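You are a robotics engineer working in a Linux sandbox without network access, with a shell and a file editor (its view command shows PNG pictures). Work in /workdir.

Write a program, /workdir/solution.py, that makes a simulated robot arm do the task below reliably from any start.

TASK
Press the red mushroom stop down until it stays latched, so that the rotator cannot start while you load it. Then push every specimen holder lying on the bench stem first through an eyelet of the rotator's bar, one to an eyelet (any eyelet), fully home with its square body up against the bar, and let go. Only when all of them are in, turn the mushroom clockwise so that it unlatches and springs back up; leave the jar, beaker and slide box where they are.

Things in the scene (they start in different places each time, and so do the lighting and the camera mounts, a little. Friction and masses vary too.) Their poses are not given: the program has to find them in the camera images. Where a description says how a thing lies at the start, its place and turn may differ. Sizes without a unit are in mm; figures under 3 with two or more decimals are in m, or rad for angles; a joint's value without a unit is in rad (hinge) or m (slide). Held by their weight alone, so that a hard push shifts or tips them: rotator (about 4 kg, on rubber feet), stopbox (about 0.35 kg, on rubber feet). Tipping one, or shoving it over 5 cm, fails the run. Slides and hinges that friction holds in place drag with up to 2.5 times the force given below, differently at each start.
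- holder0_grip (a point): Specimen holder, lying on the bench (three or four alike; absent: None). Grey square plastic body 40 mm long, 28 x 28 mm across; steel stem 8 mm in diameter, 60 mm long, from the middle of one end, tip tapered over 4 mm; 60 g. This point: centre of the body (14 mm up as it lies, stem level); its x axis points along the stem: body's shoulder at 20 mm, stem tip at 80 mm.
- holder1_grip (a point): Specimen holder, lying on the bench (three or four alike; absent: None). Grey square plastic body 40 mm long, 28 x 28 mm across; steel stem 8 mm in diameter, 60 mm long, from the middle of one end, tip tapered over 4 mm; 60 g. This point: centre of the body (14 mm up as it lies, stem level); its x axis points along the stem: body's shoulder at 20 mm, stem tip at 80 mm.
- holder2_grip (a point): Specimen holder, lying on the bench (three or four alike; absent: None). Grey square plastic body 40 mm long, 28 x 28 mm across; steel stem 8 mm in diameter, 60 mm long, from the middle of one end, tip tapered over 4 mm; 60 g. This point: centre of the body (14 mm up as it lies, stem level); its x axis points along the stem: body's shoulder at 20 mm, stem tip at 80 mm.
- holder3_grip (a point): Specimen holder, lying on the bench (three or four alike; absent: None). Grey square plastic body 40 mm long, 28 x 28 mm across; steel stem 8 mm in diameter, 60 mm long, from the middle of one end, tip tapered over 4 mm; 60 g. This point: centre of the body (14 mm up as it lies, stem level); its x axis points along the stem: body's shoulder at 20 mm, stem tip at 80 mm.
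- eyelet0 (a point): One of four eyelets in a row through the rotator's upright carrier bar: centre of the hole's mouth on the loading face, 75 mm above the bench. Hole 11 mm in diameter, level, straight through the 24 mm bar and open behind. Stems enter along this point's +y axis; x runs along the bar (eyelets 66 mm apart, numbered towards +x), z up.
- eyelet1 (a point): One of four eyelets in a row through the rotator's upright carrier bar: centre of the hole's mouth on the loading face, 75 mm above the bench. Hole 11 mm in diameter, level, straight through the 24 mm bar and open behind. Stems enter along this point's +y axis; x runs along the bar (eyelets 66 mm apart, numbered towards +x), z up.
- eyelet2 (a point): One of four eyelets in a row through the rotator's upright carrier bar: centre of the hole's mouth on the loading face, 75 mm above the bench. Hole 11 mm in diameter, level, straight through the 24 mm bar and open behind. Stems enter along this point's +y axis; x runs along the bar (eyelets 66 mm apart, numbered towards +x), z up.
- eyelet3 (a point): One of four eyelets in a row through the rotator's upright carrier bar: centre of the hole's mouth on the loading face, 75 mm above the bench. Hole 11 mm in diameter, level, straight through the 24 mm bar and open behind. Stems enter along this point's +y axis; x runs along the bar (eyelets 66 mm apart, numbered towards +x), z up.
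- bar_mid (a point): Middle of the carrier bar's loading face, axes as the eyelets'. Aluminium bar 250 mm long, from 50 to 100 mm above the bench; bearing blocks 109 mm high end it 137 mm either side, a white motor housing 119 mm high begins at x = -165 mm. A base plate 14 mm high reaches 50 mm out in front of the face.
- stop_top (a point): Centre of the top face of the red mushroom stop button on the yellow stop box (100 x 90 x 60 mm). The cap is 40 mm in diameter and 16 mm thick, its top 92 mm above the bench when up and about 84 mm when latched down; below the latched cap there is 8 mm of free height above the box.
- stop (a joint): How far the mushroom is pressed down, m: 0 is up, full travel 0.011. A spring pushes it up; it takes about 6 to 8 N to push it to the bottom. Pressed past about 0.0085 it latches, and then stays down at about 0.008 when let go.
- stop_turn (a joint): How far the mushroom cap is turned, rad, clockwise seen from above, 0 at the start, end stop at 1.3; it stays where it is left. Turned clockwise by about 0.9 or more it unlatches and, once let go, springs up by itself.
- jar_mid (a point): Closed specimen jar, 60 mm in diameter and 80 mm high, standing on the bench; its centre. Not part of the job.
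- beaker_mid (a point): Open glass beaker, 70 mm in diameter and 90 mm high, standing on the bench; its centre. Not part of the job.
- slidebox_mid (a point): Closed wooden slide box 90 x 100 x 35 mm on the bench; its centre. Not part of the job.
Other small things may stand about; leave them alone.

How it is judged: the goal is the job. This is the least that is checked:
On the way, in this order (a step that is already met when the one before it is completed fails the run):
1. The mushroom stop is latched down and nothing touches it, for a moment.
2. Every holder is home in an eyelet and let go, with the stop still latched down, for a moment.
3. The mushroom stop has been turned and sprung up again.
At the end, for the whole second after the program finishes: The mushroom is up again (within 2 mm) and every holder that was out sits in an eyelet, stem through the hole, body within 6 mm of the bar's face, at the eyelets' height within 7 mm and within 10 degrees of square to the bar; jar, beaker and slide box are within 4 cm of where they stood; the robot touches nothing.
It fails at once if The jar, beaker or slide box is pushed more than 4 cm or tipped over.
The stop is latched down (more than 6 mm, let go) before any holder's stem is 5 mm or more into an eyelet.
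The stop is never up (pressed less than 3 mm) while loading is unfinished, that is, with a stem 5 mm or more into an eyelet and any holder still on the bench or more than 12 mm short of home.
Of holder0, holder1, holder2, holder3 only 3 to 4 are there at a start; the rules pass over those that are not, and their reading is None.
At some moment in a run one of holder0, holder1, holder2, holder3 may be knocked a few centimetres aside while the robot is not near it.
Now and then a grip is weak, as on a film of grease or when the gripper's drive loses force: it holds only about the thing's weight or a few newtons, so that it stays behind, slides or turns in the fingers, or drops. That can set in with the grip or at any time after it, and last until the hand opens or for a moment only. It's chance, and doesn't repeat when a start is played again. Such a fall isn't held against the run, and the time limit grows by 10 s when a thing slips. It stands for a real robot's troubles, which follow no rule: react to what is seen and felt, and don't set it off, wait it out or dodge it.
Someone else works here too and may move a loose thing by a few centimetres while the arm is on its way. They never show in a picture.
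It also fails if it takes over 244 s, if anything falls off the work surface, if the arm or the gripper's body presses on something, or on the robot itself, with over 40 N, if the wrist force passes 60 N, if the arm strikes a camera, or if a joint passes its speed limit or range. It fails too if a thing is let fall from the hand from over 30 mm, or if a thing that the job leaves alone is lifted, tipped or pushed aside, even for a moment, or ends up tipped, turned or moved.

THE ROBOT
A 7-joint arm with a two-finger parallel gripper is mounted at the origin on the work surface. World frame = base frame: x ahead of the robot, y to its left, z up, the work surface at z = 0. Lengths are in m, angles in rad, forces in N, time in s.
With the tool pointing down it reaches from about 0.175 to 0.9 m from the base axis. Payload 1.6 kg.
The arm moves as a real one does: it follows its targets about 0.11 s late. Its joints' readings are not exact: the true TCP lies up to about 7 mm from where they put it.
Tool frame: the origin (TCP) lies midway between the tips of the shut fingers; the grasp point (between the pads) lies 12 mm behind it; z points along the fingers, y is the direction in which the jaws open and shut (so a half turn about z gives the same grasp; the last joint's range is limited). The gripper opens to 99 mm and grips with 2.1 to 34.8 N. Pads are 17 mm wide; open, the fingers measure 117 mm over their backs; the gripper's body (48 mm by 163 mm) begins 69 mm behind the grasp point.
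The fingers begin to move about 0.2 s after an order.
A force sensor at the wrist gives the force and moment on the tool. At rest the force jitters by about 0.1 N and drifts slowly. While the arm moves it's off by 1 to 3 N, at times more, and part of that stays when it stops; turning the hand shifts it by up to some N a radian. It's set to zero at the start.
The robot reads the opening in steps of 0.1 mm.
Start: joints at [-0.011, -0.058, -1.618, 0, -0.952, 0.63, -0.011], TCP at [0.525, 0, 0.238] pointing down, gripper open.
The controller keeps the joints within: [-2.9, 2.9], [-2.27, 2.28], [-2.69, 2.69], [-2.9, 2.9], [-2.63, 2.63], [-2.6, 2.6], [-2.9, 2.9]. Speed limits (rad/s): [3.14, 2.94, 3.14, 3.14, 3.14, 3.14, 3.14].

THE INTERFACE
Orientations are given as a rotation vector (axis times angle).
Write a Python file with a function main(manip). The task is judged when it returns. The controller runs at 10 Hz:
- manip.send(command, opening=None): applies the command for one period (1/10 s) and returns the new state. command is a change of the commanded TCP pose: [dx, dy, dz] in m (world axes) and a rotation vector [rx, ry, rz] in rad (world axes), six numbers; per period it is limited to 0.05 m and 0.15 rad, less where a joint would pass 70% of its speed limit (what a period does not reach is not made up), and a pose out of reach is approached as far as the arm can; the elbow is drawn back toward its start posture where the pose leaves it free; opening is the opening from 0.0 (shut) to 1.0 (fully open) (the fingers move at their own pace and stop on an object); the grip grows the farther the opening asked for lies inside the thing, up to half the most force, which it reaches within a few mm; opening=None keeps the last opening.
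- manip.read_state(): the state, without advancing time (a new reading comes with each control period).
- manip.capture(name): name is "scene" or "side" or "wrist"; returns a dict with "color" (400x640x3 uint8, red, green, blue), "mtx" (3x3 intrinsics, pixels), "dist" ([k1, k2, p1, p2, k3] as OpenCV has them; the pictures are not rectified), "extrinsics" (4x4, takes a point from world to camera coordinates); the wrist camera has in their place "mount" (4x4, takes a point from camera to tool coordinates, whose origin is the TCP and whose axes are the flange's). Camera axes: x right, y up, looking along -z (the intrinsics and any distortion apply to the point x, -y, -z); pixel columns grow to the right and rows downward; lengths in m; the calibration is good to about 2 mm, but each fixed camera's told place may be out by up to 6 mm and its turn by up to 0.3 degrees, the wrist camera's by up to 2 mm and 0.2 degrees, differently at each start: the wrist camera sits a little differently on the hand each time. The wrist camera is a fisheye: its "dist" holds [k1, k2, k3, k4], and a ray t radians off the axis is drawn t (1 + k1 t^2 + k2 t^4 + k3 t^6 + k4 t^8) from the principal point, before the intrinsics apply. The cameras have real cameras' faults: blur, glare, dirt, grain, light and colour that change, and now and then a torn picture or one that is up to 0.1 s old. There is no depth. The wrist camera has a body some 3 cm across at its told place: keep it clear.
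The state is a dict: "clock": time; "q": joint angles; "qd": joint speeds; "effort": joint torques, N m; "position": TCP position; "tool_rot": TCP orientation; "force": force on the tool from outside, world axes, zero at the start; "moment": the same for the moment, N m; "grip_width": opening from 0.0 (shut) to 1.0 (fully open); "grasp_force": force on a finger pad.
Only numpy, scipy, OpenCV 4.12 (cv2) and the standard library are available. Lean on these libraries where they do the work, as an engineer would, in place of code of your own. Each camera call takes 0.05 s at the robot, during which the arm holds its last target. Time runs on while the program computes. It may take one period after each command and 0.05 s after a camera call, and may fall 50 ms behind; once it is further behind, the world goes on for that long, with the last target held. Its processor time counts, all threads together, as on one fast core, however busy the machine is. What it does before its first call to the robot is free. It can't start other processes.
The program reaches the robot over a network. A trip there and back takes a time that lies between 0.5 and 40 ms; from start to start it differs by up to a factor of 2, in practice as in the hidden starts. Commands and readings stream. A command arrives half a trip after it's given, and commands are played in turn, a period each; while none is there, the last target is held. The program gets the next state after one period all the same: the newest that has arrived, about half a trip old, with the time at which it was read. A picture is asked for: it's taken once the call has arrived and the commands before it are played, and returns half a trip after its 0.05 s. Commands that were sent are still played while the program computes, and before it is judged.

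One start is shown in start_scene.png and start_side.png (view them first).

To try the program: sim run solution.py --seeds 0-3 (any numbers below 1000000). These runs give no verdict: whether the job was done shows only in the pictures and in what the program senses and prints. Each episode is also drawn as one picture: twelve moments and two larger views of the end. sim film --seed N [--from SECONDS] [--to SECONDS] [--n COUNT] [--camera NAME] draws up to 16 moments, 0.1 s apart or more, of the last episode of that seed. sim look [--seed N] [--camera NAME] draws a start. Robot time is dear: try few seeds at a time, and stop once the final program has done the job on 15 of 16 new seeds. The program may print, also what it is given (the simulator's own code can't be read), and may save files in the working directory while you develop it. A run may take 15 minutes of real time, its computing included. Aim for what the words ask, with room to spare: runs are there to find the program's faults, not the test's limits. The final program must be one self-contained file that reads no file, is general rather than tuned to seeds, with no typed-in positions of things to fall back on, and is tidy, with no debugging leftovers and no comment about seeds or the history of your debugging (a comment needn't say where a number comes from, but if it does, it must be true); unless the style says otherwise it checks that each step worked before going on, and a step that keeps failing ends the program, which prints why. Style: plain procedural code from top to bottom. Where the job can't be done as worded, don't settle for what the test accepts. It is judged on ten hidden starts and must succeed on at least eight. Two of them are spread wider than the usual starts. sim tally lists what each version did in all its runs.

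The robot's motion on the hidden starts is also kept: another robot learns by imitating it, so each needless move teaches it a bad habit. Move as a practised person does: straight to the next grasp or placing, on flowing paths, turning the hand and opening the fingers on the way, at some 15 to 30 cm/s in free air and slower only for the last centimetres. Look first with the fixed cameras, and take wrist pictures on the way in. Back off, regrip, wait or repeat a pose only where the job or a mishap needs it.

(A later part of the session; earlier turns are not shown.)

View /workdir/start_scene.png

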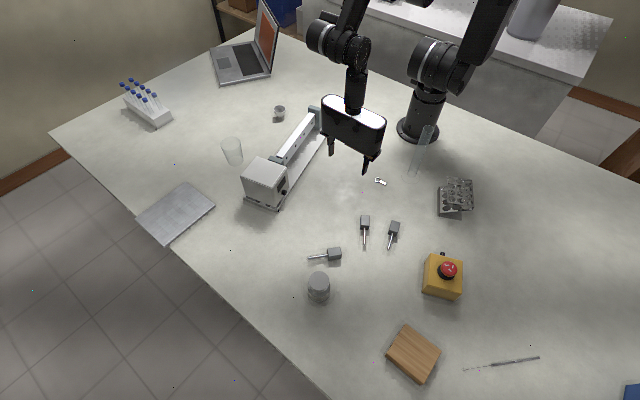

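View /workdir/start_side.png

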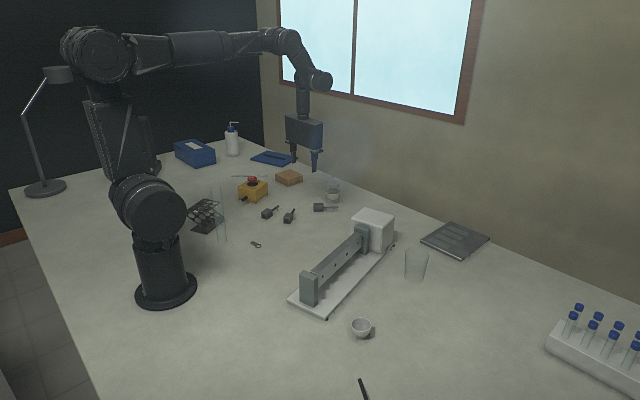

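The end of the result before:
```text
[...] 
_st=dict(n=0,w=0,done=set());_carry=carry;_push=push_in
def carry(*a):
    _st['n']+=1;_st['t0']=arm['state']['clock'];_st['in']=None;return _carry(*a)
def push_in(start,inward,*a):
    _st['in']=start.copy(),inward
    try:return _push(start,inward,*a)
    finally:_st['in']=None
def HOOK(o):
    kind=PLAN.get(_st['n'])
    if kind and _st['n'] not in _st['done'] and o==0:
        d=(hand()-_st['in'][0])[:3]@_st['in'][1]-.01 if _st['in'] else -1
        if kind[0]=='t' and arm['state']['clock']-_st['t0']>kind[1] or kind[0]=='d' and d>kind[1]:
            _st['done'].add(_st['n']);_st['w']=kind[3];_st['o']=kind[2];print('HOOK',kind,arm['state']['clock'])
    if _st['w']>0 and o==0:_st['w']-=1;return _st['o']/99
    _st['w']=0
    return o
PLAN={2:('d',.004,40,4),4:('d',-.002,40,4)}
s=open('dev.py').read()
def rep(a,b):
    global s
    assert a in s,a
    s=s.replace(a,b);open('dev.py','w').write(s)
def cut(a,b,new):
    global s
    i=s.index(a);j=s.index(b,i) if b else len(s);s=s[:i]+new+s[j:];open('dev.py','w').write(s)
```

```bash
cd /workdir && sed -n 620,1215p dev.py
```

```bash
cd /workdir && python -c "
from v import *
log,pics,tr=rec(15)
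for t in tr:
    if float(t.split()[0])>22: print(t[:170])
print(len(pics),[(i,p[0][:2]) for i,p in enumerate(pics) if p[0]!='wrist'])
"
```

```text
        unloaded += 0.1 * push          # the sensor's offset wanders as the hand moves and turns
        if np.linalg.norm(push) > guard:
            TRACE("BUMP", push)
            arm["queue"] = arm["queue"][:0]
            step(hand() - arm["target"] + np.r_[MM * push / np.linalg.norm(push), 0])
            step()
            return False
        if while_true and not while_true():
            arm["queue"] = np.outer([0.6, 0.3], change)
            play()
            return False
    return True


def play_freely(leave=0):
    if not play(leave):
        give_up("the hand ran into something on its way")


def at_height(pose, height):
    return np.r_[pose[:2], height, pose[3]]


def travel(pose, height):
    """Queue an arch: up to the height, across, and down to pose."""
    if height > goal()[2] + MM:
        plan(at_height(goal(), height), overlap=3)
        plan(at_height(pose, height), start=min(3, len(arm["queue"]) - 1), overlap=4)
    else:
        plan(at_height(pose, height), overlap=4)
    plan(pose, overlap=4)


def set_fingers(opening):
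    """Open or shut the fingers and wait for them; returns the width they reach."""
    arm["opening"] = opening
    for count in range(10):
        before = grip_width()
        step()
        if count >= 3 and abs(grip_width() - before) < 0.002 or abs(grip_width() - opening) < 0.003:
            break
    return grip_width()


# ---------------------------------------------------------------- the stop

CAP_OPENING, CAP_GRIP_HEIGHT, CAP_TURN = 0.062, 0.072, 1.15


def hover_over_cap(cap, yaw, height, opening):
    """Come down over the cap, steering by the wrist camera; returns while still on the move."""
    travel(np.r_[cap + 0.022 * UP, yaw], height)
    play_freely(leave=12)
    arm["opening"] = opening
    play_freely(leave=2)
    for _ in range(5):
        seen = find_cap(look("wrist"), cap[2]) or find_cap(look("scene"), cap[2])
        if seen is None:
            play_freely()
            continue
        error, cap = distance(seen[0], cap), seen[0]
        TRACE("cap", cap, error)
        plan(np.r_[cap[:2], goal()[2:]])
        if error < 0.012:
            return cap
        play_freely()
    give_up("cannot make out the stop's cap")


def latch_stop(cap):
    """Press the cap to the bottom with shut fingers and feel that it does not follow them up."""
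    for _ in range(3):
        cap = hover_over_cap(cap, goal()[3], CAP_UP + 0.055, 0.0)
        plan(at_height(goal(), CAP_UP + 0.006), overlap=2, speed=NEAR_SPEED)
        play()
        unloaded, touched = force()[2], None
        while arm["target"][2] > CAP_BOTTOMED - 0.016:
            step([0, 0, -0.0025 if touched is None else -0.0015, 0])
            push = force()[2] - unloaded
            if touched is None and push > 2.5:
                touched = hand()[2]
            if push > 22 or push > 11 and touched - hand()[2] > 0.008:
                break
        else:
            continue
        bottom = hand()[2]
        while hand()[2] < bottom + 0.0045:
            step([0, 0, 0.003, 0])
        TRACE("press", touched, bottom, push, hand()[2], force()[2] - unloaded)
        went_down = touched - bottom > 0.006 or abs(bottom - CAP_BOTTOMED) < 0.002
        if went_down and force()[2] - unloaded < 1.8:
            arm["droop"] += (CAP_BOTTOMED - bottom) / (np.hypot(cap[0], cap[1]) + DROOP_LEVER)
            arm["target"][2] += CAP_BOTTOMED - bottom
            return np.r_[cap[:2], CAP_LATCHED]
    give_up("the stop does not latch")


def reach_round_cap(cap, rotator):
    """Lower the open fingers on either side of the latched cap, with wrist room left to turn it."""
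    azimuth = np.arctan2(cap[1], cap[0])
    yaw = np.clip(goal()[3], azimuth - WRIST_RANGE + CAP_TURN + 0.1, azimuth + WRIST_RANGE - 0.1)
    for _ in range(3):
        cap = hover_over_cap(cap, yaw, max(cruise_height(cap, rotator), CAP_UP + 0.035), CAP_OPENING)
        plan(at_height(goal(), CAP_GRIP_HEIGHT), overlap=2, speed=NEAR_SPEED)
        if play(guard=6.0):
            step()
            return cap
    give_up("the fingers do not get round the stop's cap")


def turn_cap():
    """Grip the cap, turn it clockwise, let go and lift the hand; returns whether it has sprung up."""
    unloaded = force()
    if abs(set_fingers(0.0) - 2 * CAP_RADIUS) < 0.004:
        # The light box would turn with the cap unless it is pressed onto the bench.
        while (force() - unloaded)[2] < 7.0 and arm["target"][2] > CAP_GRIP_HEIGHT - 0.008:
            step([0, 0, -0.001, 0])
        plan(goal() - [0, 0, 0, CAP_TURN])
        turning, arm["queue"] = arm["queue"], arm["queue"][:0]
        for change in turning:
            step(change + np.r_[0.0001 * (force() - unloaded)[:2], 0, 0])       # giving way sideways
            if abs(arm["state"]["moment"][2]) > 0.5:                            # at its end stop
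                break
        TRACE("turned", grip_width(), force(), arm["state"]["moment"])
    set_fingers(CAP_OPENING)
    plan(at_height(goal(), CAP_UP + 0.012))
    play_freely()
    step()
    step()
    heights = [cap_height(look("wrist")) for _ in range(3)]
    TRACE("sprung", np.array(heights) * 1000)
    return np.median(heights) > (CAP_UP + CAP_LATCHED) / 2


# ---------------------------------------------------------------- the holders
# A grasp's "flip" is 0 if the stem points to the wrist camera's side and pi if it points away.

GRIP_HEIGHT, HOVER_HEIGHT, HOLDER_OPENING = 0.008, 0.048, 0.044
LOAD_HEIGHT = GRIP_HEIGHT + EYELETS[0, 2] - HALF_BODY
STAND_OFF = 0.010                       # from the stem's tip to the bar before it is pushed in
# Where to aim in turn (along the bar, up) if the tip meets the face; a slipping stem usually droops.
SEARCH = MM * np.array([(0, 0), (0, 4), (3.5, 0), (-3.5, 0), (0, -4)])


def cruise_height(point, rotator):
    """A height that clears everything on the way to the point; the motor housing is the tallest."""
    path = apply(np.linalg.inv(frame(rotator)), np.linspace(goal()[:3], point[:3], 20))
    return 0.138 if box_gap(path, ROTATOR[3]) < TIP + 0.01 else 0.116


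def grasp_pose(holder, flip, height):
    """The hand's pose over a holder, at a height above whatever the holder lies on."""
    return np.r_[holder[:2], holder[2] - HALF_BODY + height, reachable_yaw(holder, holder[3] + flip)]


def facing_bar(rotator, along, out, height, flip):
    """The hand's pose square to the bar, at a place along it and a distance out from its face."""
    point = apply(frame(rotator), [along, -out, height])
    return np.r_[point, reachable_yaw(point, rotator[3] + np.pi / 2 + flip)]


def load_pose(rotator, eyelet, flip):
    return facing_bar(rotator, EYELETS[eyelet, 0], TIP + STAND_OFF, LOAD_HEIGHT, flip)


def nearest_flip(rotator):
    """The way of facing the bar that takes the least turning from here."""
    return min((0, np.pi), key=lambda flip: abs(load_pose(rotator, 0, flip)[3] - goal()[3]))


def wrist_room(pose):
    return WRIST_RANGE - abs(pose[3] - np.arctan2(pose[1], pose[0]))


def choose_next(holders, rotator, loaded):
    """First (holder, eyelet, flip) of the order of work that needs the least moving and turning."""
    free = [eyelet for eyelet in range(len(EYELETS)) if eyelet not in loaded]
    mouths = [load_pose(rotator, eyelet, 0) for eyelet in free]
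    _, nearest = linear_sum_assignment([[distance(h, m) ** 2 for m in mouths] for h in holders])
    ends = {(i, flip): (grasp_pose(holder, flip, 0), load_pose(rotator, free[nearest[i]], flip))
            for i, holder in enumerate(holders) for flip in (0, np.pi)}
    by_the_bar = [apply(np.linalg.inv(frame(rotator)), holder[:3])[1] > -0.14 for holder in holders]
    jobs = [[(i, flip) for flip in (0, np.pi) if wrist_room(ends[i, flip][0]) > 0.1]
            for i in range(len(holders))]
    best = (np.inf, None)
    for order in itertools.permutations(jobs):
        for route in itertools.product(*order):
            legs = np.diff([goal()] + [pose for job in route for pose in ends[job]], axis=0)
            cost = np.hypot(legs[:, 0], legs[:, 1]).sum() + METRES_PER_RADIAN * abs(legs[:, 3]).sum()
            for place, (i, flip) in enumerate(route):
                cost += 0.2 * place * by_the_bar[i]     # loaded holders would be in the gripper's way
                if flip:        # hides the eyelets, which should be seen from close by at least once
                    cost += 2.0 if place == 0 and not loaded else 0.05
            if cost < best[0]:
                best = cost, route[0]
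    index, flip = best[1]
    return holders[index], free[nearest[index]], flip


def is_cramped(holder, rotator, loaded):
    """Whether the gripper's body would come down on the rotator in grasping this holder."""
    body = grid([0.012, 0.0082, 0, 0, 0], [2, 10, 0, 0, 0])[:, :3]
    body = apply(np.linalg.inv(frame(rotator)) @ frame(holder), body)
    return min(box_gap(body, box) for box in tall_parts(loaded)) < 0.002


def hover_pose(holder, flip, rotator, loaded):
    return grasp_pose(holder, flip, 0.1 if is_cramped(holder, rotator, loaded) else HOVER_HEIGHT)


def hover_over_holder(holder, flip, rotator, loaded):
    """Come down over a holder, steering by the wrist camera; returns while still on the move.

    Gives the holder's pose, or None if it is not there, and the flip.
    """
    travel(hover_pose(holder, flip, rotator, loaded), cruise_height(holder, rotator))
    arm["opening"] = HOLDER_OPENING
    for leave in (5, 2, 0, 0, 0):
        play_freely(leave)
        view = look("wrist")
        seen, score = track_holder(view, holder)
        TRACE("holder", leave, (seen - holder) * 1000, score)
        if score < DOUBT["wrist"] + 0.03:
            if leave > 2 and score > 0.4:
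                continue                # the picture may be torn or stale; another follows
            nearby = find_holders([view], rotator, loaded, [holder], 0.09)
            if nearby:
                seen = min(nearby, key=lambda pose: distance(pose, holder))
            elif leave or score < DOUBT["wrist"] - 0.07:
                continue
        error, holder = distance(seen, holder) + 0.03 * abs(wrap(seen[3] - holder[3])), seen
        if wrist_room(grasp_pose(holder, flip, 0)) < -0.05:
            flip = np.pi - flip
        if error > 0.025:
            plan(at_height(goal(), 0.095))
            travel(hover_pose(holder, flip, rotator, loaded), 0.095)
        else:
            plan(hover_pose(holder, flip, rotator, loaded))
        if leave <= 2 and error < 0.010:
            return holder, flip
    return None, flip


def draw_out(holder, rotator):
    """Pull a holder away from the rotator, the hand's narrow side to the bar.

    One that points at the bar is pinched by its body; one that lies along it is raked from behind.
    """
    to_rotator = np.linalg.inv(frame(rotator)) @ frame(holder)
    body = apply(to_rotator, corners(BODY[0]))
    along, pinch = body[:, 0].mean(), abs(to_rotator[1, 0]) > 0.57
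    beside = [box for box in ROTATOR[:4] if box[0, 0] - 0.085 < along < box[1, 0] + 0.085]
    out = max(-body[:, 1].mean() if pinch else -body[:, 1].max() - 0.014,
              *(0.027 - box[0, 1] for box in beside), 0)
    flip, height = nearest_flip(rotator), max(0.018, holder[2] - 0.006)
    arm["opening"] = 0.06 if pinch else 0.016
    travel(facing_bar(rotator, along, out, 0.1, flip), 0.1)
    plan(at_height(goal(), height), overlap=1, speed=NEAR_SPEED)
    if play(guard=6.0):
        if pinch:
            set_fingers(0.0)
        plan(facing_bar(rotator, along, 0.145 if pinch else 0.132, height + 0.002, flip), speed=NEAR_SPEED)
        play()
        if pinch:
            set_fingers(0.06)


def is_holding():
    return abs(grip_width() - 2 * HALF_BODY) < 0.003


def grasp_view(view, flip):
    """A wrist view in the coordinates of a perfectly grasped holder."""
    holder = np.eye(4)
    holder[:3, :3] = (POINTING_DOWN * Rotation.from_euler("z", flip)).as_matrix()
    holder[2, 3] = GRIP_HEIGHT - HALF_BODY
    return relative(view, view["tool"] @ holder)


def check_grip(flip):
    """A wrist view and the held holder's offset from a perfect grasp: None if it has tipped or gone."""
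    for _ in range(2):                  # a bad finding gets a second look
        view = look("wrist")
        offset, level = fit_held(grasp_view(view, flip), np.array([0, 0, -0.0015, 0, 0.025]), 0.11)
        _, tipped = fit_held(grasp_view(view, flip), np.array([0, 0, -0.0015, 0, 0.35]), 0.18)
        TRACE("held", flip, offset * 1000, level, tipped, grip_width(), arm["state"]["grasp_force"])
        if is_holding() and level > max(tipped - 0.03, 0.3):
            return view, offset
    return view, None


def has_slid_back(view, offset):
    """Whether the held holder's body has clearly moved back from where it was in the fingers."""
    ends = make_model(view, offset, lambda eye: [edge for edge in crosswise_outline(eye)[:-1] if edge[2]],
                      BODY, 0.002)
    shifts = grid([0.0004, 0, 0, 0, 0], [20, 0, 0, 0, 0]) - [0.006, 0, 0, 0, 0]
    scores = match(view, ends, offset + shifts)
    back = shifts[:, 0] < -0.004
    TRACE("slid", scores[back].max(), scores[~back].max())
    return scores[back].max() > scores[~back].max() + 0.15


def set_down(pose, flip, rotator):
    """Lay the held holder on the bench and let go.

    The hand comes down backwards, so that a hanging stem drags on the bench and levels out.
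    """
    travel(pose + np.r_[0.04 * heading(pose[3] + flip) + 0.075 * UP, 0], cruise_height(pose, rotator))
    play(leave=2)
    plan(pose, speed=NEAR_SPEED)
    play(guard=10.0)
    set_fingers(HOLDER_OPENING)


def push_in(start, inward, flip, offset):
    """Push the stem in from the stand-off, giving way sideways; returns how deep the tip got."""
    length = TIP - SHOULDER
    unloaded, looked = force(), False
    aside = start - arm["target"]
    aside[:3] -= (aside[:3] @ inward) * inward
    while is_holding():
        depth = (arm["target"] - start)[:3] @ inward - STAND_OFF
        push = force() - unloaded
        against = -push @ inward
        TRACE("  in", depth * 1000, ((hand() - start)[:3] @ inward - STAND_OFF) * 1000, against, push @ np.cross(inward, UP), push[2], arm["state"]["grasp_force"])
        if against > (3.0 if depth > length - 0.002 else 6.0) or depth > length + 0.007:
            break
        if depth > 0.011 and not looked:
            # A weak grip lets a holder that misses the hole slide back with no force to speak of.
            looked = True
            if has_slid_back(grasp_view(look("wrist"), flip), offset):
                break
        sideways = push + against * inward
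        sideways *= max(0.0, 1 - 1.0 / max(np.linalg.norm(sideways), 1e-6))
        stride = np.interp(depth / MM, [-8, -4, 5, 14, 44, 57], [4, 2, 2, 8, 8, 1.5]) * MM
        if depth > -0.005 and np.linalg.norm(aside[:3]) > MM:
            stride = 0.0
        step(0.7 * aside + np.r_[stride * inward + np.clip(0.0002 * sideways, -0.0006, 0.0006), 0])
        aside *= 0.3
    depth = (hand() - start)[:3] @ inward - STAND_OFF
    step(np.r_[((hand() - arm["target"])[:3] @ inward + 0.0004) * inward, 0])      # ease the push
    return depth


def insert(rotator, eyelet, flip, loaded, is_retry):
    """From the stand-off, aim the held holder at its eyelet and push it home.

    Returns how deep the stem went, or None if it would not go in.
    """
    for along, up in SEARCH if is_retry else SEARCH[:2]:
        step()
        step()
        arm["target"] = hand()
        view, offset = check_grip(flip)
        if offset is None:
            return None
        if not flip:
            # The jaws centre the holder, so where it seems off to one side, the camera is.
            view = relative(view, frame(np.r_[offset[1] * heading(hand()[3] + np.pi / 2), 0, 0]))
            arm["camera_offset"] -= offset[1]
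            rotator[:] = track_rotator(view, rotator, loaded, 0.006 if loaded and not is_retry else 0.014)
        inward = heading(rotator[3] + np.pi / 2)
        start = load_pose(rotator, eyelet, flip)
        start[:3] += along * heading(rotator[3]) + up * UP - offset[0] * inward
        depth = push_in(start, inward, flip, offset)
        TRACE("depth", depth)
        if depth > TIP - SHOULDER - 0.008 or depth > BAR_DEPTH and not is_holding():
            # Where the hand has ended up along the bar is where the eyelet is.
            found = apply(np.linalg.inv(frame(rotator)), hand()[:3])[0] - EYELETS[eyelet, 0]
            rotator[:3] += found * heading(rotator[3])
            TRACE("found", found)
            return depth
        plan(start, speed=NEAR_SPEED)
        play()
    return None


def reseat(rotator, eyelet):
    """Look down on a loaded holder and push it home if it is short; False if the eyelet is empty."""
    along, inward = EYELETS[eyelet, 0], np.r_[heading(rotator[3] + np.pi / 2), 0]
    flip = nearest_flip(rotator)
    for _ in range(4):
        above = facing_bar(rotator, along, SHOULDER, 0.14, flip)
        travel(above, above[2])
        play_freely(leave=4)
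        arm["opening"] = HOLDER_OPENING
        play_freely()
        step()
        step()
        view = look("wrist")
        bar = track_rotator(view, rotator, range(len(EYELETS)), 0.007)
        gap, score = fit_seated(view, bar, eyelet)
        if score < 0.28 or gap < 0.0045:
            return score >= 0.28
        print(f"Pushing home a holder that is {gap / MM:.0f} mm short in eyelet {eyelet}")
        sag = 0.003 + SAG * gap
        plan(facing_bar(rotator, along, SHOULDER + gap, LOAD_HEIGHT - sag, flip), speed=NEAR_SPEED)
        if play(guard=6.0):
            set_fingers(0.0)
            plan(goal() + (gap + 0.003) * (inward + [0, 0, SAG, 0]), speed=0.02)
            play(guard=8.0)
            set_fingers(HOLDER_OPENING)
    give_up("a holder does not stay home in its eyelet")


def let_go(rotator, eyelet, depth):
    """Open the fingers and make sure that the holder stays home; False if the eyelet is empty."""
    beyond = depth - (TIP - SHOULDER)
    felt_home = is_holding() and -0.0065 < beyond < 0.005
    set_fingers(HOLDER_OPENING)
    if felt_home:
        felt_bar = rotator + np.r_[beyond * heading(rotator[3] + np.pi / 2), 0, 0]
        gap, score = fit_seated(look("wrist"), felt_bar, eyelet)
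        if score > 0.28 and gap < 0.0045:
            return True
    return reseat(rotator, eyelet)


def seated_gaps(view, rotator, eyelets):
    """From a fixed camera, each loaded holder's gap to the bar; those it cannot make out are left out."""
    bar = rotator_in(view, rotator, 0.016)
    fits = {eyelet: fit_seated(view, bar, eyelet) for eyelet in eyelets}
    return {eyelet: gap for eyelet, (gap, score) in fits.items() if score > 0.33}


def doubtful_eyelets(views, rotator, loaded):
    """The loaded eyelets in which the fixed cameras do not show a holder that is home."""
    near, far = (seated_gaps(view, rotator, loaded) for view in views)
    limit = min(0.0045, min(near.values(), default=0) + 0.0025)
    return [eyelet for eyelet in loaded
            if (near[eyelet] > limit if eyelet in near else far.get(eyelet, np.inf) > 0.007)]


def resting_place(holder, flip, rotator, others):
    """Where to lay the held holder for a fresh grip: level, clear of the others, and close by.

    The pose it was picked up from, if given, is one of the choices.
    """
    along = np.clip(apply(np.linalg.inv(frame(rotator)), hand()[:3])[0], -0.05, 0.0)
    places = [facing_bar(rotator, x, 0.18, GRIP_HEIGHT, flip) for x in (along, -0.08, 0.01)]
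    clear = [place for place in places if all(
        distance(place[:3] + 0.04 * heading(place[3] + flip), other[:3] + 0.03 * heading(other[3])) > 0.11
        for other in others)]
    if holder is not None and not rests_on_plate(holder, rotator):
        clear.append(grasp_pose(holder, flip, GRIP_HEIGHT))
    return min(clear or places,
               key=lambda place: np.linalg.norm((place - hand()) * [1, 1, 0, METRES_PER_RADIAN]))


def rests_on_plate(holder, rotator):
    """Whether the holder lies partly on the rotator's base plate, and so not level."""
    axis = np.outer(np.linspace(-SHOULDER, TIP - 0.003, 10), [1, 0, 0])
    return box_gap(apply(np.linalg.inv(frame(rotator)) @ frame(holder), axis), ROTATOR[4]) == 0


def carry(rotator, eyelet, flip):
    """Lift the holder and take it to the stand-off, as long as it stays put in the fingers."""
    end = load_pose(rotator, eyelet, flip)
    travel(end, cruise_height(end, rotator))
    if not play(len(arm["queue"]) - 6, while_true=is_holding):
        return False
    firm = check_grip(flip)[1] is not None
    return play(while_true=lambda: firm and is_holding())


def move_by_stem(holder, flip, rotator, others):
    """Take a holder that has no room for the fingers beside its body by the stem, to a free place."""
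    arm["opening"] = 0.02
    by_stem = holder + np.r_[(SHOULDER + 0.013) * heading(holder[3]), 0, 0]
    travel(grasp_pose(by_stem, flip, 0.004), max(goal()[2] + 0.01, HOVER_HEIGHT))
    if play(guard=6.0) and set_fingers(0.0) > STEM_RADIUS:
        set_down(resting_place(None, flip, rotator, others), flip, rotator)


def load_holder(holder, flip, rotator, eyelet, loaded, others, is_retry):
    """From above a holder, take it to an eyelet; returns what went wrong, or None."""
    if is_cramped(holder, rotator, loaded):
        draw_out(holder, rotator)
        return "the holder lay too close to the rotator to be gripped"
    plan(grasp_pose(holder, flip, GRIP_HEIGHT), overlap=3, speed=NEAR_SPEED)
    if not play(guard=6.0):
        if is_retry:
            move_by_stem(holder, flip, rotator, others)
        return "the fingers met something on the way down"
    set_fingers(0.0)
    if not is_holding():
        set_fingers(HOLDER_OPENING)
        return "the fingers missed the holder's body"
    if rests_on_plate(holder, rotator):
        trouble = "the holder lay askew on the rotator's base plate"
    elif not carry(rotator, eyelet, flip):
        trouble = "the holder slipped on the way"
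    else:
        depth = insert(rotator, eyelet, flip, loaded, is_retry)
        if depth is not None:
            return None if let_go(rotator, eyelet, depth) else "the holder is not in its eyelet"
        trouble = "the holder slipped at the eyelet or would not go in"
    if is_holding() or set_fingers(0.0) > STEM_RADIUS:
        set_down(resting_place(holder, flip, rotator, others), flip, rotator)
    return trouble


def update_holders(expected, views, rotator, loaded, anywhere):
    """Where the holders on the bench lie now; one that is out of sight keeps its old pose."""
    if len(loaded) == len(EYELETS):
        return []
    seen = find_holders(views, rotator, loaded, None if anywhere else expected)
    unseen = sorted(expected, key=lambda old: -min((distance(old, new) for new in seen), default=0))
    count = max(len(seen), len(expected)) if anywhere else len(expected)
    return (seen + unseen)[:min(count, len(EYELETS) - len(loaded))]


def load_all(holders, rotator, loaded):
    """Load the holders one by one, adding the eyelets used to the list of loaded ones."""
    mishaps = 0
    while holders:
        chosen, eyelet, flip = choose_next(holders, rotator, loaded)
        TRACE("next", chosen, eyelet, flip, len(holders))
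        holder, flip = hover_over_holder(chosen, flip, rotator, loaded)
        if holder is None:
            trouble = "a holder is not where it was seen"
            if mishaps and len(loaded) + len(holders) > FEWEST_HOLDERS:
                holders = [pose for pose in holders if pose is not chosen]
        else:
            others = sorted(holders, key=lambda pose: distance(pose, holder))[1:]
            trouble = load_holder(holder, flip, rotator, eyelet, loaded, others, mishaps > 0)
            holders = others + [np.r_[hand()[:2], HALF_BODY, hand()[3] + flip, 0]] * bool(trouble)
        if trouble:
            mishaps += 1
            if mishaps > 5:
                give_up(trouble)
            print("Trying again:", trouble)
            arm["opening"] = HOLDER_OPENING
            plan(at_height(goal(), 0.15))
            play_freely()
            step()
            views = [look(name) for name in ("scene", "side", "wrist")]
            first, second = (rotator_in(view, rotator, 0.05) for view in views[:2])
            if distance(first, second) < 0.025 and distance((first + second) / 2, rotator) > 0.016:
                rotator[:] = (first + second) / 2       # it has been moved
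            holders = update_holders(holders, views, rotator, loaded, anywhere=True)
        else:
            loaded.append(eyelet)
            mishaps = 0
            scene = look("scene")
            if holders:
                holders = update_holders(holders, [scene, look("side")], rotator, loaded, anywhere=False)
            for earlier, gap in seated_gaps(scene, rotator, loaded[:-1]).items():
                if gap > 0.007 and not reseat(rotator, earlier):
                    loaded.remove(earlier)


def finish(holders, rotator, cap):
    """Load the holders; release the stop only once a look back shows that all of them are home."""
    loaded, seen_close, surveyed_with, turns = [], [], None, 0
    for _ in range(8):
        load_all(holders, rotator, loaded)
        cap = reach_round_cap(cap, rotator)
        views = [look(name) for name in ("scene", "side")]
        doubtful = [eyelet for eyelet in doubtful_eyelets(views, rotator, loaded) if eyelet not in seen_close]
        for eyelet in doubtful:
            if reseat(rotator, eyelet):
                seen_close.append(eyelet)
            else:
                loaded.remove(eyelet)
        holders = []
        if surveyed_with != loaded:
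            holders, surveyed_with = update_holders([], views, rotator, loaded, anywhere=True), list(loaded)
        if doubtful or holders:
            continue
        if len(loaded) < FEWEST_HOLDERS:
            give_up(f"only {len(loaded)} holders could be found")
        if turn_cap():
            return len(loaded)
        turns += 1
        if turns == 4:
            give_up("the stop does not spring up")
        print("Trying again: the stop has not sprung up")
    give_up("the loading does not get finished")


def main(manip):
    arm.update(manip=manip, state=manip.read_state(), queue=np.zeros((0, 4)), opening=FULL_OPENING,
               droop=DROOP, camera_offset=0.0)
    arm["target"] = hand()
    try:
        views = [look(name) for name in ("scene", "side", "wrist")]
        cap = find_cap(views[0], CAP_UP) or find_cap(views[1], CAP_UP) or give_up("no stop in sight")
        rotator = track_rotator(views[2], find_rotator(views), [], 0.016)
        holders = update_holders([], views, rotator, [], anywhere=True)
        TRACE("start", rotator, len(holders))
        cap = latch_stop(cap[0])
        count = finish(holders, rotator, cap)
        print(f"Done: {count} holders are loaded and the stop is released.")
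    except RuntimeError as reason:
        print("Stopped:", reason)
```

```text
22.07   in -2.75 -5.994 0.07755 -0.3588 0.09715 17.4 #15
22.18   in -0.7496 -2.811 -0.3654 0.08462 -0.2564 17.4 #15
22.27   in 1.25 -1.436 4.42 -0.07035 0.9178 17.4 #15
22.38   in 3.25 -1.193 9.155 0.3519 1.62 17.4 #15
22.48 depth -0.001193 #15
22.98 held 3.142 [ 0.5 -0.4 -2.9  0.  72.8] 0.635 0.4672 0.02788 17.4 #16
22.98   in -9.73 -9.73 0 0 0 17.4 #16
23.13   in -5.73 -9.552 0.2307 0.06787 -0.3425 17.4 #16
23.23   in -2.865 -6.838 0.128 0.3179 -0.5462 17.4 #16
23.33   in -0.8652 -3.544 0.0101 0.2719 -0.3442 17.4 #16
23.43   in 1.135 -1.156 -0.05283 0.3059 -0.2575 17.4 #16
23.53   in 3.135 0.6359 1.164 0.5838 1.277 17.4 #16
23.63   in 5.135 2.225 2.523 1.185 3.351 17.4 #16
23.73   in 7.225 4.305 0.5699 1.427 3.312 17.4 #16
23.83   in 10.71 6.771 0.4575 0.9818 2.219 17.4 #16
23.93   in 16.51 10.52 0.5953 0.4456 1.508 17.4 #16
23.93 slid 0.054 0.6523 #17
24.18 depth 0.01757 #17
25.78 next [ 0.632 -0.07   0.014  4.531  0.   ] 0 3.142 3 #20
27.45 holder 5 [   1.9   -9.6    0.  -213.4    0. ] 0.5086 #21
27.81 holder 2 [  -1.6   -3.6    0.  -263.4    0. ] 0.5083 #22
28.20 holder 0 [   2.    -8.2    0.  -248.     0. ] 0.3511 #23
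28.20 holder 0 [   3.7  -11.3    0.  -226.8    0. ] 0.3461 #24
28.20 holder 0 [   4.7   -9.6    0.  -228.8    0. ] 0.3294 #25
29.73 next [0.58  0.063 0.014 1.346 0.   ] 1 0 2 #28
31.77 holder 5 [ -3.5  -5.4   0.  -91.    0. ] 0.5892 #29
32.12 holder 2 [ 0.3  0.3  0.  12.2  0. ] 0.6585 #30
33.98 held 0 [  0.8   0.2  -0.1   0.  -10.2] 0.6749 0.4819 0.02788 17.39 #31
37.12 held 0 [-0.2  0.4 -2.1  0.  31.3] 0.6033 0.4079 0.02788 17.39 #32
37.12 bar [ 0.8  0.6 -2.  10.   0. ] 0.1516 0.3485 #32
37.12   in -10.99 -10.99 0 0 0 17.39 #32
37.27   in -6.986 -10.4 0.2195 -0.07724 -0.2261 17.39 #32
37.38   in -3.493 -7.116 -0.3987 0.00164 -0.1756 17.39 #32
37.48   in -1.493 -3.463 -0.3794 0.03831 0.07675 17.39 #32
37.58   in 0.5072 -1.092 0.04996 -0.1521 0.02809 17.39 #32
37.67   in 2.507 0.8024 -0.08288 -0.1811 0.132 17.39 #32
37.77   in 4.507 2.714 0.04621 -0.05398 0.125 17.39 #32
37.88   in 6.507 4.683 -0.08023 0.01947 -0.04132 17.39 #32
37.98   in 9.512 6.816 -0.03838 0.05136 -0.005777 17.39 #32
38.08   in 14.52 9.926 0.262 -0.1986 0.09875 17.39 #32
38.08 slid 0.1386 0.7778 #33
38.23   in 22.52 15.92 0.06386 -0.187 0.5218 17.39 #33
38.33   in 30.52 22.62 -0.3241 0.001497 0.4499 17.39 #33
38.42   in 38.52 30.86 -0.6333 0.2587 -0.2559 17.39 #33
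38.52   in 46.52 39.03 0.3054 -0.1834 -0.01324 17.39 #33
38.62   in 53.26 46.84 -0.1003 -0.2332 0.1232 17.39 #33
38.73   in 56.63 53.26 -0.3227 0.117 0.09018 17.39 #33
38.83   in 58.32 56.84 -0.3122 -0.1823 -0.04983 17.39 #33
38.92   in 59.82 58.12 4.282 -0.1093 0.1502 17.4 #33
39.02 depth 0.05812 #33
39.02 found 6.241e-05 #33
39.42 seated wrist 1 [ 0.8  -0.4  -0.05  0.    0.  ] 0.7932 #34
39.42 seated scene 2 [  3.2  -0.8  -0.1 -25.    0. ] 0.2752 #36
39.42 next [0.483 0.093 0.014 5.19  0.   ] 3 0 1 #36
41.18 holder 5 [ -4.1  -5.6   0.  -62.2   0. ] 0.6157 #37
41.53 holder 2 [ 0.3 -2.   0.  10.2  0. ] 0.6239 #38
43.38 held 0 [-1.  -0.1  0.7  0.  18.7] 0.6296 0.4193 0.02788 17.39 #39
44.83 held 0 [-2.   0.  -0.9  0.  18.7] 0.6162 0.4151 0.02788 17.39 #40
44.83 bar [  0.   -0.2   1.  -15.    0. ] 0.1196 0.8098 #40
44.83   in -10.08 -10.08 0 0 0 17.39 #40
44.99   in -6.078 -9.745 0.09627 0.1763 -0.2801 17.39 #40
45.09   in -3.039 -6.702 -0.1134 -0.1262 -0.4511 17.39 #40
45.19   in -1.039 -3.365 0.0371 0.08547 -0.1882 17.39 #40
45.29   in 0.9609 -1.009 -0.2537 0.1044 -0.1973 17.39 #40
45.39   in 2.961 0.9834 -0.2342 0.2112 0.2161 17.39 #40
45.49   in 4.961 2.957 -0.2225 0.1881 -0.1222 17.39 #40
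45.69 depth 0.004954 #40
46.29 held 0 [ 11.8  -1.6   0.5   0.  134.4] 0.1763 0.1721 0.0004115 0 #41
46.29 held 0 [ 11.8  -1.6   0.5   0.  134.4] 0.1773 0.1722 0.0004115 0 #42
47.39 next [ 0.437 -0.037  0.014 -1.757  0.   ] 3 0 1 #45
48.63 holder 5 [  15.2   -4.     0.  -196.8    0. ] 0.3189 #46
49.08 holder 2 [  13.6    0.9    0.  -217.2    0. ] 0.2873 #47
49.47 holder 0 [  12.8    0.8    0.  -206.4    0. ] 0.2732 #48
49.47 holder 0 [  13.6   -1.2    0.  -166.     0. ] 0.3032 #49
49.47 holder 0 [  13.9   -0.7    0.  -171.8    0. ] 0.3146 #50
51.11 next [ 0.437 -0.037  0.014 -1.757  0.   ] 3 0 1 #53
52.27 holder 5 [  12.    -9.2    0.  -181.4    0. ] 0.2309 #54
52.73 holder 2 [  13.6    0.9    0.  -223.     0. ] 0.2894 #55
53.12 holder 0 [  13.1    0.9    0.  -212.8    0. ] 0.2746 #56
53.12 holder 0 [  14.1   -0.4    0.  -163.4    0. ] 0.3088 #57
53.12 holder 0 [  13.8   -1.2    0.  -175.6    0. ] 0.3086 #58
54.81 next [ 0.437 -0.037  0.014 -1.757  0.   ] 3 0 1 #61
56.19 holder 5 [  12.    -2.1    0.  -235.8    0. ] 0.255 #62
56.65 holder 2 [  13.9    1.5    0.  -207.     0. ] 0.2953 #63
57.04 holder 0 [  12.5    0.6    0.  -201.2    0. ] 0.2754 #64
57.04 holder 0 [  13.6   -1.1    0.  -166.     0. ] 0.3035 #65
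57.04 holder 0 [  14.1   -0.6    0.  -176.2    0. ] 0.3181 #66
58.76 next [ 0.437 -0.037  0.014 -1.757  0.   ] 3 0 1 #69
60.09 holder 5 [   9.2   -2.1    0.  -159.     0. ] 0.2437 #70
60.56 holder 2 [  13.9    1.5    0.  -207.     0. ] 0.2978 #71
60.94 holder 0 [  13.1    0.9    0.  -207.     0. ] 0.2771 #72
60.94 holder 0 [  14.1   -0.4    0.  -163.4    0. ] 0.3033 #73
60.94 holder 0 [  13.8   -0.9    0.  -175.6    0. ] 0.3153 #74
62.65 next [ 0.437 -0.037  0.014 -1.757  0.   ] 3 0 1 #77
64.99 holder 5 [  12.   -10.     0.  -196.8    0. ] 0.2141 #78
65.48 holder 2 [  12.8    0.4    0.  -232.6    0. ] 0.2449 #79
65.87 holder 0 [  12.8    0.8    0.  -206.4    0. ] 0.27 #80
65.87 holder 0 [  13.9   -0.4    0.  -163.4    0. ] 0.2876 #81
65.87 holder 0 [  14.1   -0.6    0.  -176.2    0. ] 0.312 #82
83 [(0, 'sc'), (1, 'si'), (10, 'sc'), (11, 'si'), (18, 'sc'), (19, 'si'), (26, 'sc'), (27, 'si'), (35, 'sc'), (36, 'si'), (43, 'sc'), (44, 'si'), (51, 'sc'), (52, 'si'), (59, 'sc'), (60, 'si'), (67, 'sc'), (68, 'si'), (75, 'sc'), (76, 'si')]
```

```bash
cd /workdir && python -c "
from v import *
log,pics,tr=rec(15)
mos([br(pics[k][1]['color']) for k in (21,24,45,49,51,52)],2,'a')
"; ls pics/a.png
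```

View /workdir/pics/a.png

```text
pics/a.png
```

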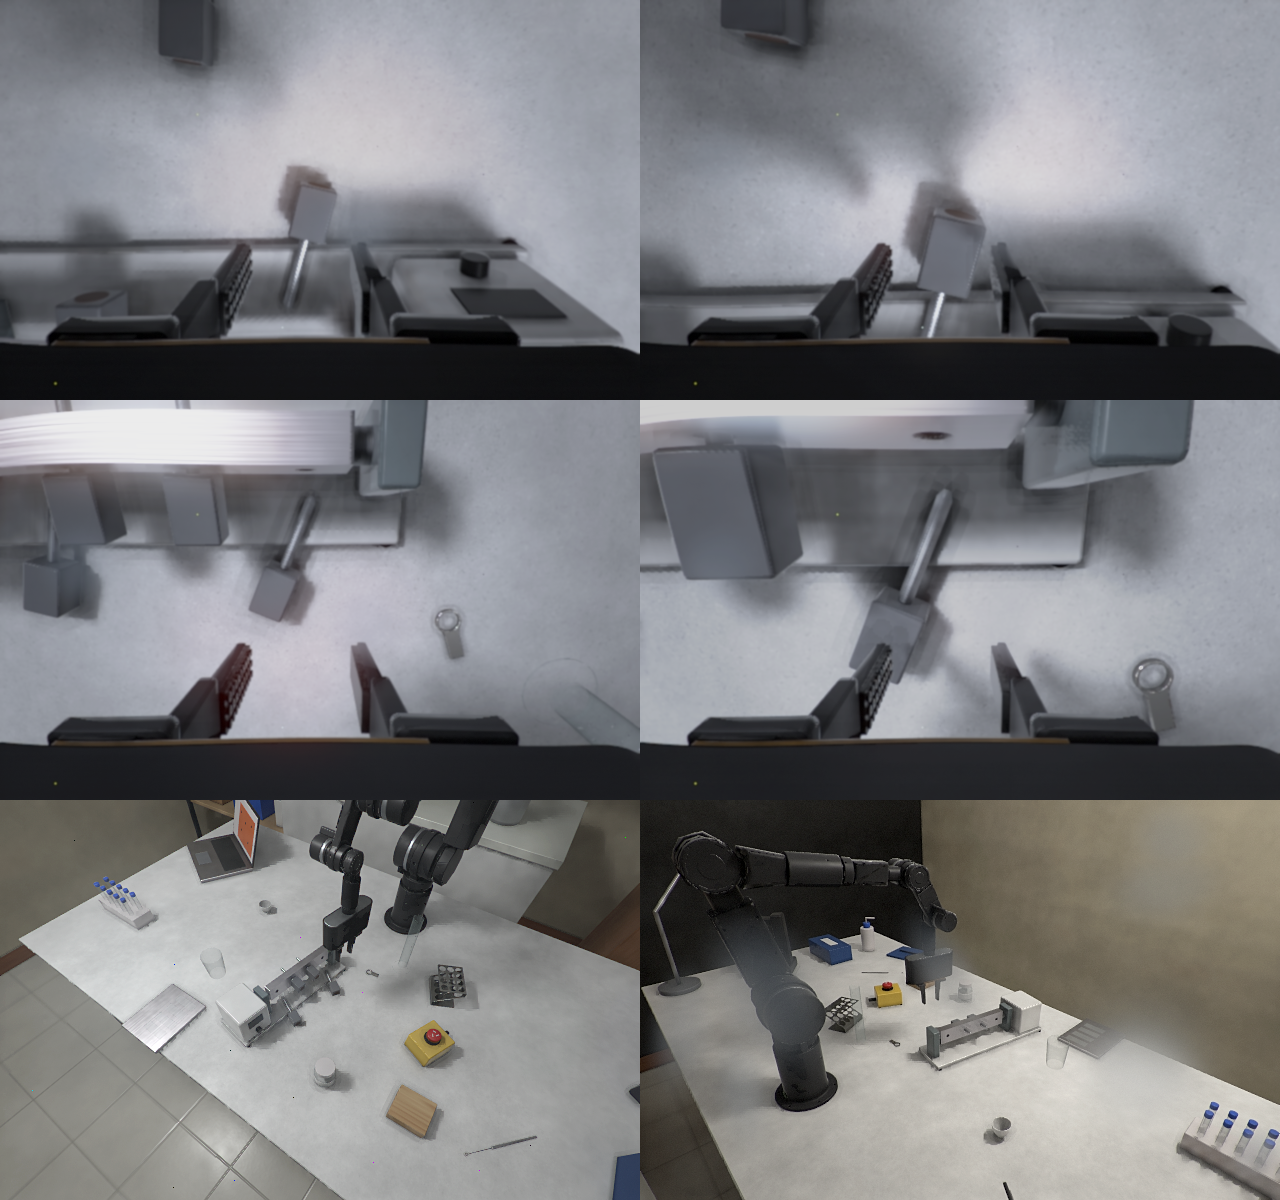

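```bash
cd /workdir && cat > t20.py <<'E'
from v import *
log,pics,tr=rec(15)
print([t for t in tr if 'start' in t])
vs=[V(15,k) for k in (0,1,2)]
rot=track_rotator(vs[2],find_rotator(vs),[],0.016);print(rot)
to=np.linalg.inv(frame(rot))
for k,ld in [(18,[2]),(20,[2]),(21,[2]),(22,[2]),(24,[2]),(26,[2]),(28,[2]),(43,[1,2]),(45,[1,2]),(46,[1,2]),(49,[1,2]),(51,[1,2]),(53,[1,2])]:
    v0=V(15,k);v=blank_out(v0,frame(rot),tall_parts(ld))
    print(k,v['name'],v['tool'][:3,3])
    for p in holder_blobs(v):
        q=apply(to,p)
        if -0.13<q[1]<0 and abs(q[0])<.17:
            pose,s=fit_holder(v,p)
            m=holder_model(v,pose)
            print('   ',q[:2],apply(to,pose[:3])[:2],round(wrap(pose[3]-rot[3]),2),round(s,2),round(evidence(v,pose),2),{kk:round(float(match(v,m,pose[None],[kk])[0]),2) for kk in v['edges']})
E
python t20.py
```

```text
['0.00 start [ 0.519 -0.141  0.     2.968  0.   ] 4 #2']
[ 0.519 -0.141  0.     2.968  0.   ]
18 scene [ 0.633 -0.07   0.15 ]
    [-0.102 -0.109] [-0.102 -0.086] 1.16 0.33 -0.15 {'fine': 0.33, 'coarse': 0.33}
    [-0.033 -0.017] [-0.03 -0.05] -0.33 0.29 -0.15 {'fine': 0.29, 'coarse': 0.29}
    [-0.097 -0.016] [-0.086 -0.019] -1.56 0.28 -0.15 {'fine': 0.27, 'coarse': 0.27}
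    [ 0.12  -0.021] [ 0.137 -0.019] 0.47 0.28 0.0 {'fine': 0.28, 'coarse': 0.28}
    [ 0.022 -0.02 ] [-0.015 -0.051] -2.98 0.27 -0.15 {'fine': 0.27, 'coarse': 0.27}
    [ 0.062 -0.074] [ 0.057 -0.063] 0.01 0.37 -0.15 {'fine': 0.37, 'coarse': 0.37}
20 wrist [ 0.633 -0.07   0.15 ]
    [ 0.021 -0.011] [ 0.015 -0.017] -2.63 0.21 0.0 {'fine': 0.26, 'sharp': 0.17, 'hue': 0.03, 'coarse': 0.19}
    [-0.068 -0.008] [-0.092 -0.016] -1.83 0.35 -0.15 {'fine': 0.34, 'sharp': 0.28, 'hue': 0.07, 'coarse': 0.26}
    [-0.099 -0.096] [-0.098 -0.084] 1.31 0.49 -0.03 {'fine': 0.47, 'sharp': 0.37, 'hue': 0.12, 'coarse': 0.35}
    [ 0.121 -0.008] [ 0.129 -0.02 ] -2.68 0.14 -0.15 {'fine': 0.22, 'sharp': 0.13, 'hue': 0.02, 'coarse': 0.15}
    [ 0.062 -0.058] [ 0.055 -0.054] 3.14 0.34 -0.15 {'fine': 0.44, 'sharp': 0.32, 'hue': 0.02, 'coarse': 0.36}
21 wrist [ 0.633 -0.07   0.129]
    [-0.069 -0.005] [-0.092 -0.02 ] -1.9 0.35 -0.15 {'fine': 0.37, 'sharp': 0.29, 'hue': 0.06, 'coarse': 0.27}
    [-0.096 -0.095] [-0.103 -0.08 ] 1.35 0.51 -0.01 {'fine': 0.34, 'sharp': 0.32, 'hue': 0.19, 'coarse': 0.19}
    [ 0.124 -0.011] [ 0.104 -0.032] -2.83 0.15 -0.15 {'fine': 0.19, 'sharp': 0.13, 'hue': 0.02, 'coarse': 0.14}
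    [ 0.065 -0.058] [ 0.058 -0.055] 0.02 0.31 -0.15 {'fine': 0.43, 'sharp': 0.3, 'hue': 0.01, 'coarse': 0.34}
    [ 0.024 -0.01 ] [ 0.01  -0.042] -2.97 0.22 -0.15 {'fine': 0.29, 'sharp': 0.18, 'hue': 0.04, 'coarse': 0.24}
22 wrist [ 0.632 -0.07   0.076]
    [-0.095 -0.098] [-0.098 -0.085] 1.3 0.51 -0.01 {'fine': 0.46, 'sharp': 0.37, 'hue': 0.14, 'coarse': 0.36}
    [ 0.057 -0.062] [ 0.062 -0.056] -3.11 0.27 -0.15 {'fine': 0.39, 'sharp': 0.26, 'hue': 0.01, 'coarse': 0.33}
    [-0.105 -0.024] [-0.074 -0.037] -1.78 0.38 -0.14 {'fine': 0.4, 'sharp': 0.3, 'hue': 0.08, 'coarse': 0.28}
24 wrist [ 0.634 -0.07   0.056]
    [-0.101 -0.099] [-0.103 -0.081] 1.26 0.38 -0.14 {'fine': 0.33, 'sharp': 0.25, 'hue': 0.13, 'coarse': 0.24}
    [ 0.05  -0.057] [ 0.067 -0.047] -3.05 0.2 0.0 {'fine': 0.3, 'sharp': 0.19, 'hue': 0.01, 'coarse': 0.24}
    [-0.088 -0.051] [-0.104 -0.079] 1.34 0.39 -0.13 {'fine': 0.23, 'sharp': 0.24, 'hue': 0.15, 'coarse': 0.11}
26 scene [ 0.633 -0.07   0.15 ]
    [-0.102 -0.109] [-0.102 -0.086] 1.16 0.33 -0.15 {'fine': 0.33, 'coarse': 0.33}
    [-0.033 -0.017] [-0.008 -0.024] -2.95 0.25 -0.15 {'fine': 0.25, 'coarse': 0.25}
    [-0.097 -0.016] [-0.085 -0.019] -1.57 0.28 -0.15 {'fine': 0.27, 'coarse': 0.27}
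    [ 0.12  -0.021] [ 0.138 -0.019] 0.47 0.28 0.0 {'fine': 0.28, 'coarse': 0.28}
    [ 0.062 -0.074] [ 0.057 -0.063] 0.01 0.36 -0.15 {'fine': 0.36, 'coarse': 0.36}
28 wrist [ 0.633 -0.07   0.15 ]
    [ 0.021 -0.011] [ 0.016 -0.017] -2.63 0.2 0.0 {'fine': 0.26, 'sharp': 0.17, 'hue': 0.03, 'coarse': 0.18}
    [-0.068 -0.008] [-0.093 -0.021] -1.9 0.37 -0.15 {'fine': 0.38, 'sharp': 0.3, 'hue': 0.06, 'coarse': 0.28}
    [-0.099 -0.007] [-0.093 -0.021] -1.9 0.37 -0.15 {'fine': 0.38, 'sharp': 0.3, 'hue': 0.07, 'coarse': 0.27}
    [-0.096 -0.095] [-0.103 -0.08 ] 1.34 0.53 0.01 {'fine': 0.3, 'sharp': 0.31, 'hue': 0.22, 'coarse': 0.19}
    [ 0.121 -0.008] [ 0.132 -0.021] -2.69 0.15 -0.15 {'fine': 0.22, 'sharp': 0.14, 'hue': 0.01, 'coarse': 0.15}
    [ 0.062 -0.058] [ 0.055 -0.054] 3.14 0.35 -0.15 {'fine': 0.44, 'sharp': 0.32, 'hue': 0.02, 'coarse': 0.36}
43 scene [ 0.437 -0.037  0.15 ]
    [ 0.068 -0.109] [ 0.069 -0.093] 1.0 0.41 -0.15 {'fine': 0.41, 'coarse': 0.41}
    [-0.102 -0.109] [-0.101 -0.085] 1.19 0.39 -0.15 {'fine': 0.39, 'coarse': 0.39}
    [ 0.107 -0.02 ] [ 0.122 -0.023] -2.92 0.29 -0.15 {'fine': 0.29, 'coarse': 0.29}
    [-0.007 -0.061] [-0.011 -0.06 ] -3.14 0.37 -0.15 {'fine': 0.37, 'coarse': 0.37}
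    [-0.07  -0.015] [-0.066 -0.049] -0.2 0.33 -0.15 {'fine': 0.33, 'coarse': 0.33}
    [ 0.023 -0.023] [-0.011 -0.06 ] 3.14 0.36 -0.15 {'fine': 0.37, 'coarse': 0.37}
45 wrist [ 0.437 -0.037  0.15 ]
    [ 0.055 -0.017] [ 0.076 -0.029] -1.9 0.38 -0.14 {'fine': 0.37, 'sharp': 0.3, 'hue': 0.08, 'coarse': 0.27}
    [-0.027 -0.019] [-0.047 -0.044] -2.87 0.18 0.0 {'fine': 0.17, 'sharp': 0.13, 'hue': 0.05, 'coarse': 0.15}
    [-0.09  -0.091] [-0.105 -0.08 ] 1.43 0.36 0.0 {'fine': 0.31, 'sharp': 0.26, 'hue': 0.1, 'coarse': 0.24}
    [ 0.112 -0.013] [ 0.081 -0.03 ] -1.98 0.36 -0.15 {'fine': 0.31, 'sharp': 0.25, 'hue': 0.12, 'coarse': 0.24}
    [ 0.075 -0.096] [ 0.069 -0.087] 1.16 0.51 -0.01 {'fine': 0.33, 'sharp': 0.28, 'hue': 0.23, 'coarse': 0.25}
    [ 0.065 -0.058] [ 0.076 -0.055] 0.05 0.31 -0.15 {'fine': 0.43, 'sharp': 0.28, 'hue': 0.03, 'coarse': 0.34}
    [ 0.003 -0.066] [ 0.002 -0.046] -0.09 0.19 0.0 {'fine': 0.26, 'sharp': 0.18, 'hue': 0.01, 'coarse': 0.2}
    [-0.118 -0.017] [-0.108 -0.023] -1.83 0.24 0.0 {'fine': 0.19, 'sharp': 0.14, 'hue': 0.09, 'coarse': 0.15}
46 wrist [ 0.438 -0.037  0.135]
    [ 0.055 -0.017] [ 0.078 -0.027] -1.9 0.39 -0.13 {'fine': 0.38, 'sharp': 0.31, 'hue': 0.08, 'coarse': 0.29}
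    [-0.027 -0.016] [-0.034 -0.045] -2.95 0.18 0.0 {'fine': 0.22, 'sharp': 0.15, 'hue': 0.03, 'coarse': 0.15}
    [-0.087 -0.091] [-0.098 -0.079] -1.79 0.35 -0.15 {'fine': 0.31, 'sharp': 0.24, 'hue': 0.11, 'coarse': 0.25}
    [ 0.115 -0.012] [0.115 0.004] -2.0 0.31 -0.15 {'fine': 0.34, 'sharp': 0.29, 'hue': 0.02, 'coarse': 0.24}
    [ 0.078 -0.095] [ 0.07  -0.084] 1.19 0.51 -0.01 {'fine': 0.35, 'sharp': 0.31, 'hue': 0.2, 'coarse': 0.23}
    [ 0.003 -0.066] [ 0.002 -0.045] -0.09 0.19 0.0 {'fine': 0.25, 'sharp': 0.18, 'hue': 0.01, 'coarse': 0.2}
49 wrist [ 0.44  -0.037  0.056]
    [ 0.049 -0.015] [ 0.074 -0.04 ] -1.99 0.36 -0.15 {'fine': 0.27, 'sharp': 0.26, 'hue': 0.11, 'coarse': 0.23}
    [ 0.115 -0.012] [ 0.109 -0.005] -2.01 0.29 -0.15 {'fine': 0.34, 'sharp': 0.27, 'hue': 0.03, 'coarse': 0.26}
    [ 0.08  -0.092] [ 0.065 -0.09 ] 1.18 0.49 -0.03 {'fine': 0.23, 'sharp': 0.32, 'hue': 0.17, 'coarse': 0.2}
    [-0.003 -0.07 ] [ 0.032 -0.066] 0.18 0.18 -0.15 {'fine': 0.2, 'sharp': 0.13, 'hue': 0.05, 'coarse': 0.19}
    [ 0.162 -0.12 ] [ 0.166 -0.124] 1.96 0.14 -0.15 {'fine': 0.12, 'sharp': 0.12, 'hue': 0.03, 'coarse': 0.11}
51 scene [ 0.437 -0.037  0.15 ]
    [ 0.068 -0.109] [ 0.07  -0.093] 1.02 0.41 -0.15 {'fine': 0.41, 'coarse': 0.41}
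    [-0.102 -0.109] [-0.101 -0.085] 1.19 0.39 -0.15 {'fine': 0.39, 'coarse': 0.39}
    [ 0.107 -0.02 ] [ 0.122 -0.024] -2.91 0.29 -0.15 {'fine': 0.29, 'coarse': 0.29}
    [-0.007 -0.064] [-0.011 -0.06 ] 3.13 0.37 -0.15 {'fine': 0.37, 'coarse': 0.37}
    [-0.07  -0.015] [-0.066 -0.049] -0.2 0.33 -0.15 {'fine': 0.33, 'coarse': 0.33}
    [ 0.023 -0.023] [-0.011 -0.06 ] 3.14 0.36 -0.15 {'fine': 0.37, 'coarse': 0.37}
53 wrist [ 0.437 -0.037  0.15 ]
    [ 0.055 -0.017] [ 0.076 -0.029] -1.9 0.38 -0.14 {'fine': 0.37, 'sharp': 0.3, 'hue': 0.08, 'coarse': 0.28}
    [-0.027 -0.016] [-0.035 -0.051] -3.02 0.16 0.0 {'fine': 0.18, 'sharp': 0.13, 'hue': 0.04, 'coarse': 0.12}
    [-0.09  -0.091] [-0.104 -0.08 ] -1.81 0.37 -0.15 {'fine': 0.33, 'sharp': 0.26, 'hue': 0.11, 'coarse': 0.27}
    [ 0.112 -0.013] [ 0.086 -0.033] -2.06 0.32 -0.15 {'fine': 0.33, 'sharp': 0.26, 'hue': 0.05, 'coarse': 0.28}
    [ 0.075 -0.096] [ 0.069 -0.086] 1.18 0.51 -0.01 {'fine': 0.34, 'sharp': 0.31, 'hue': 0.2, 'coarse': 0.25}
    [ 0.065 -0.055] [ 0.076 -0.055] 0.05 0.31 -0.15 {'fine': 0.43, 'sharp': 0.28, 'hue': 0.03, 'coarse': 0.35}
    [ 0.003 -0.066] [-0.003 -0.061] 0.02 0.19 -0.15 {'fine': 0.22, 'sharp': 0.17, 'hue': 0.03, 'coarse': 0.17}
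    [-0.116 -0.013] [-0.11  -0.023] -1.8 0.23 0.0 {'fine': 0.19, 'sharp': 0.14, 'hue': 0.09, 'coarse': 0.16}
```

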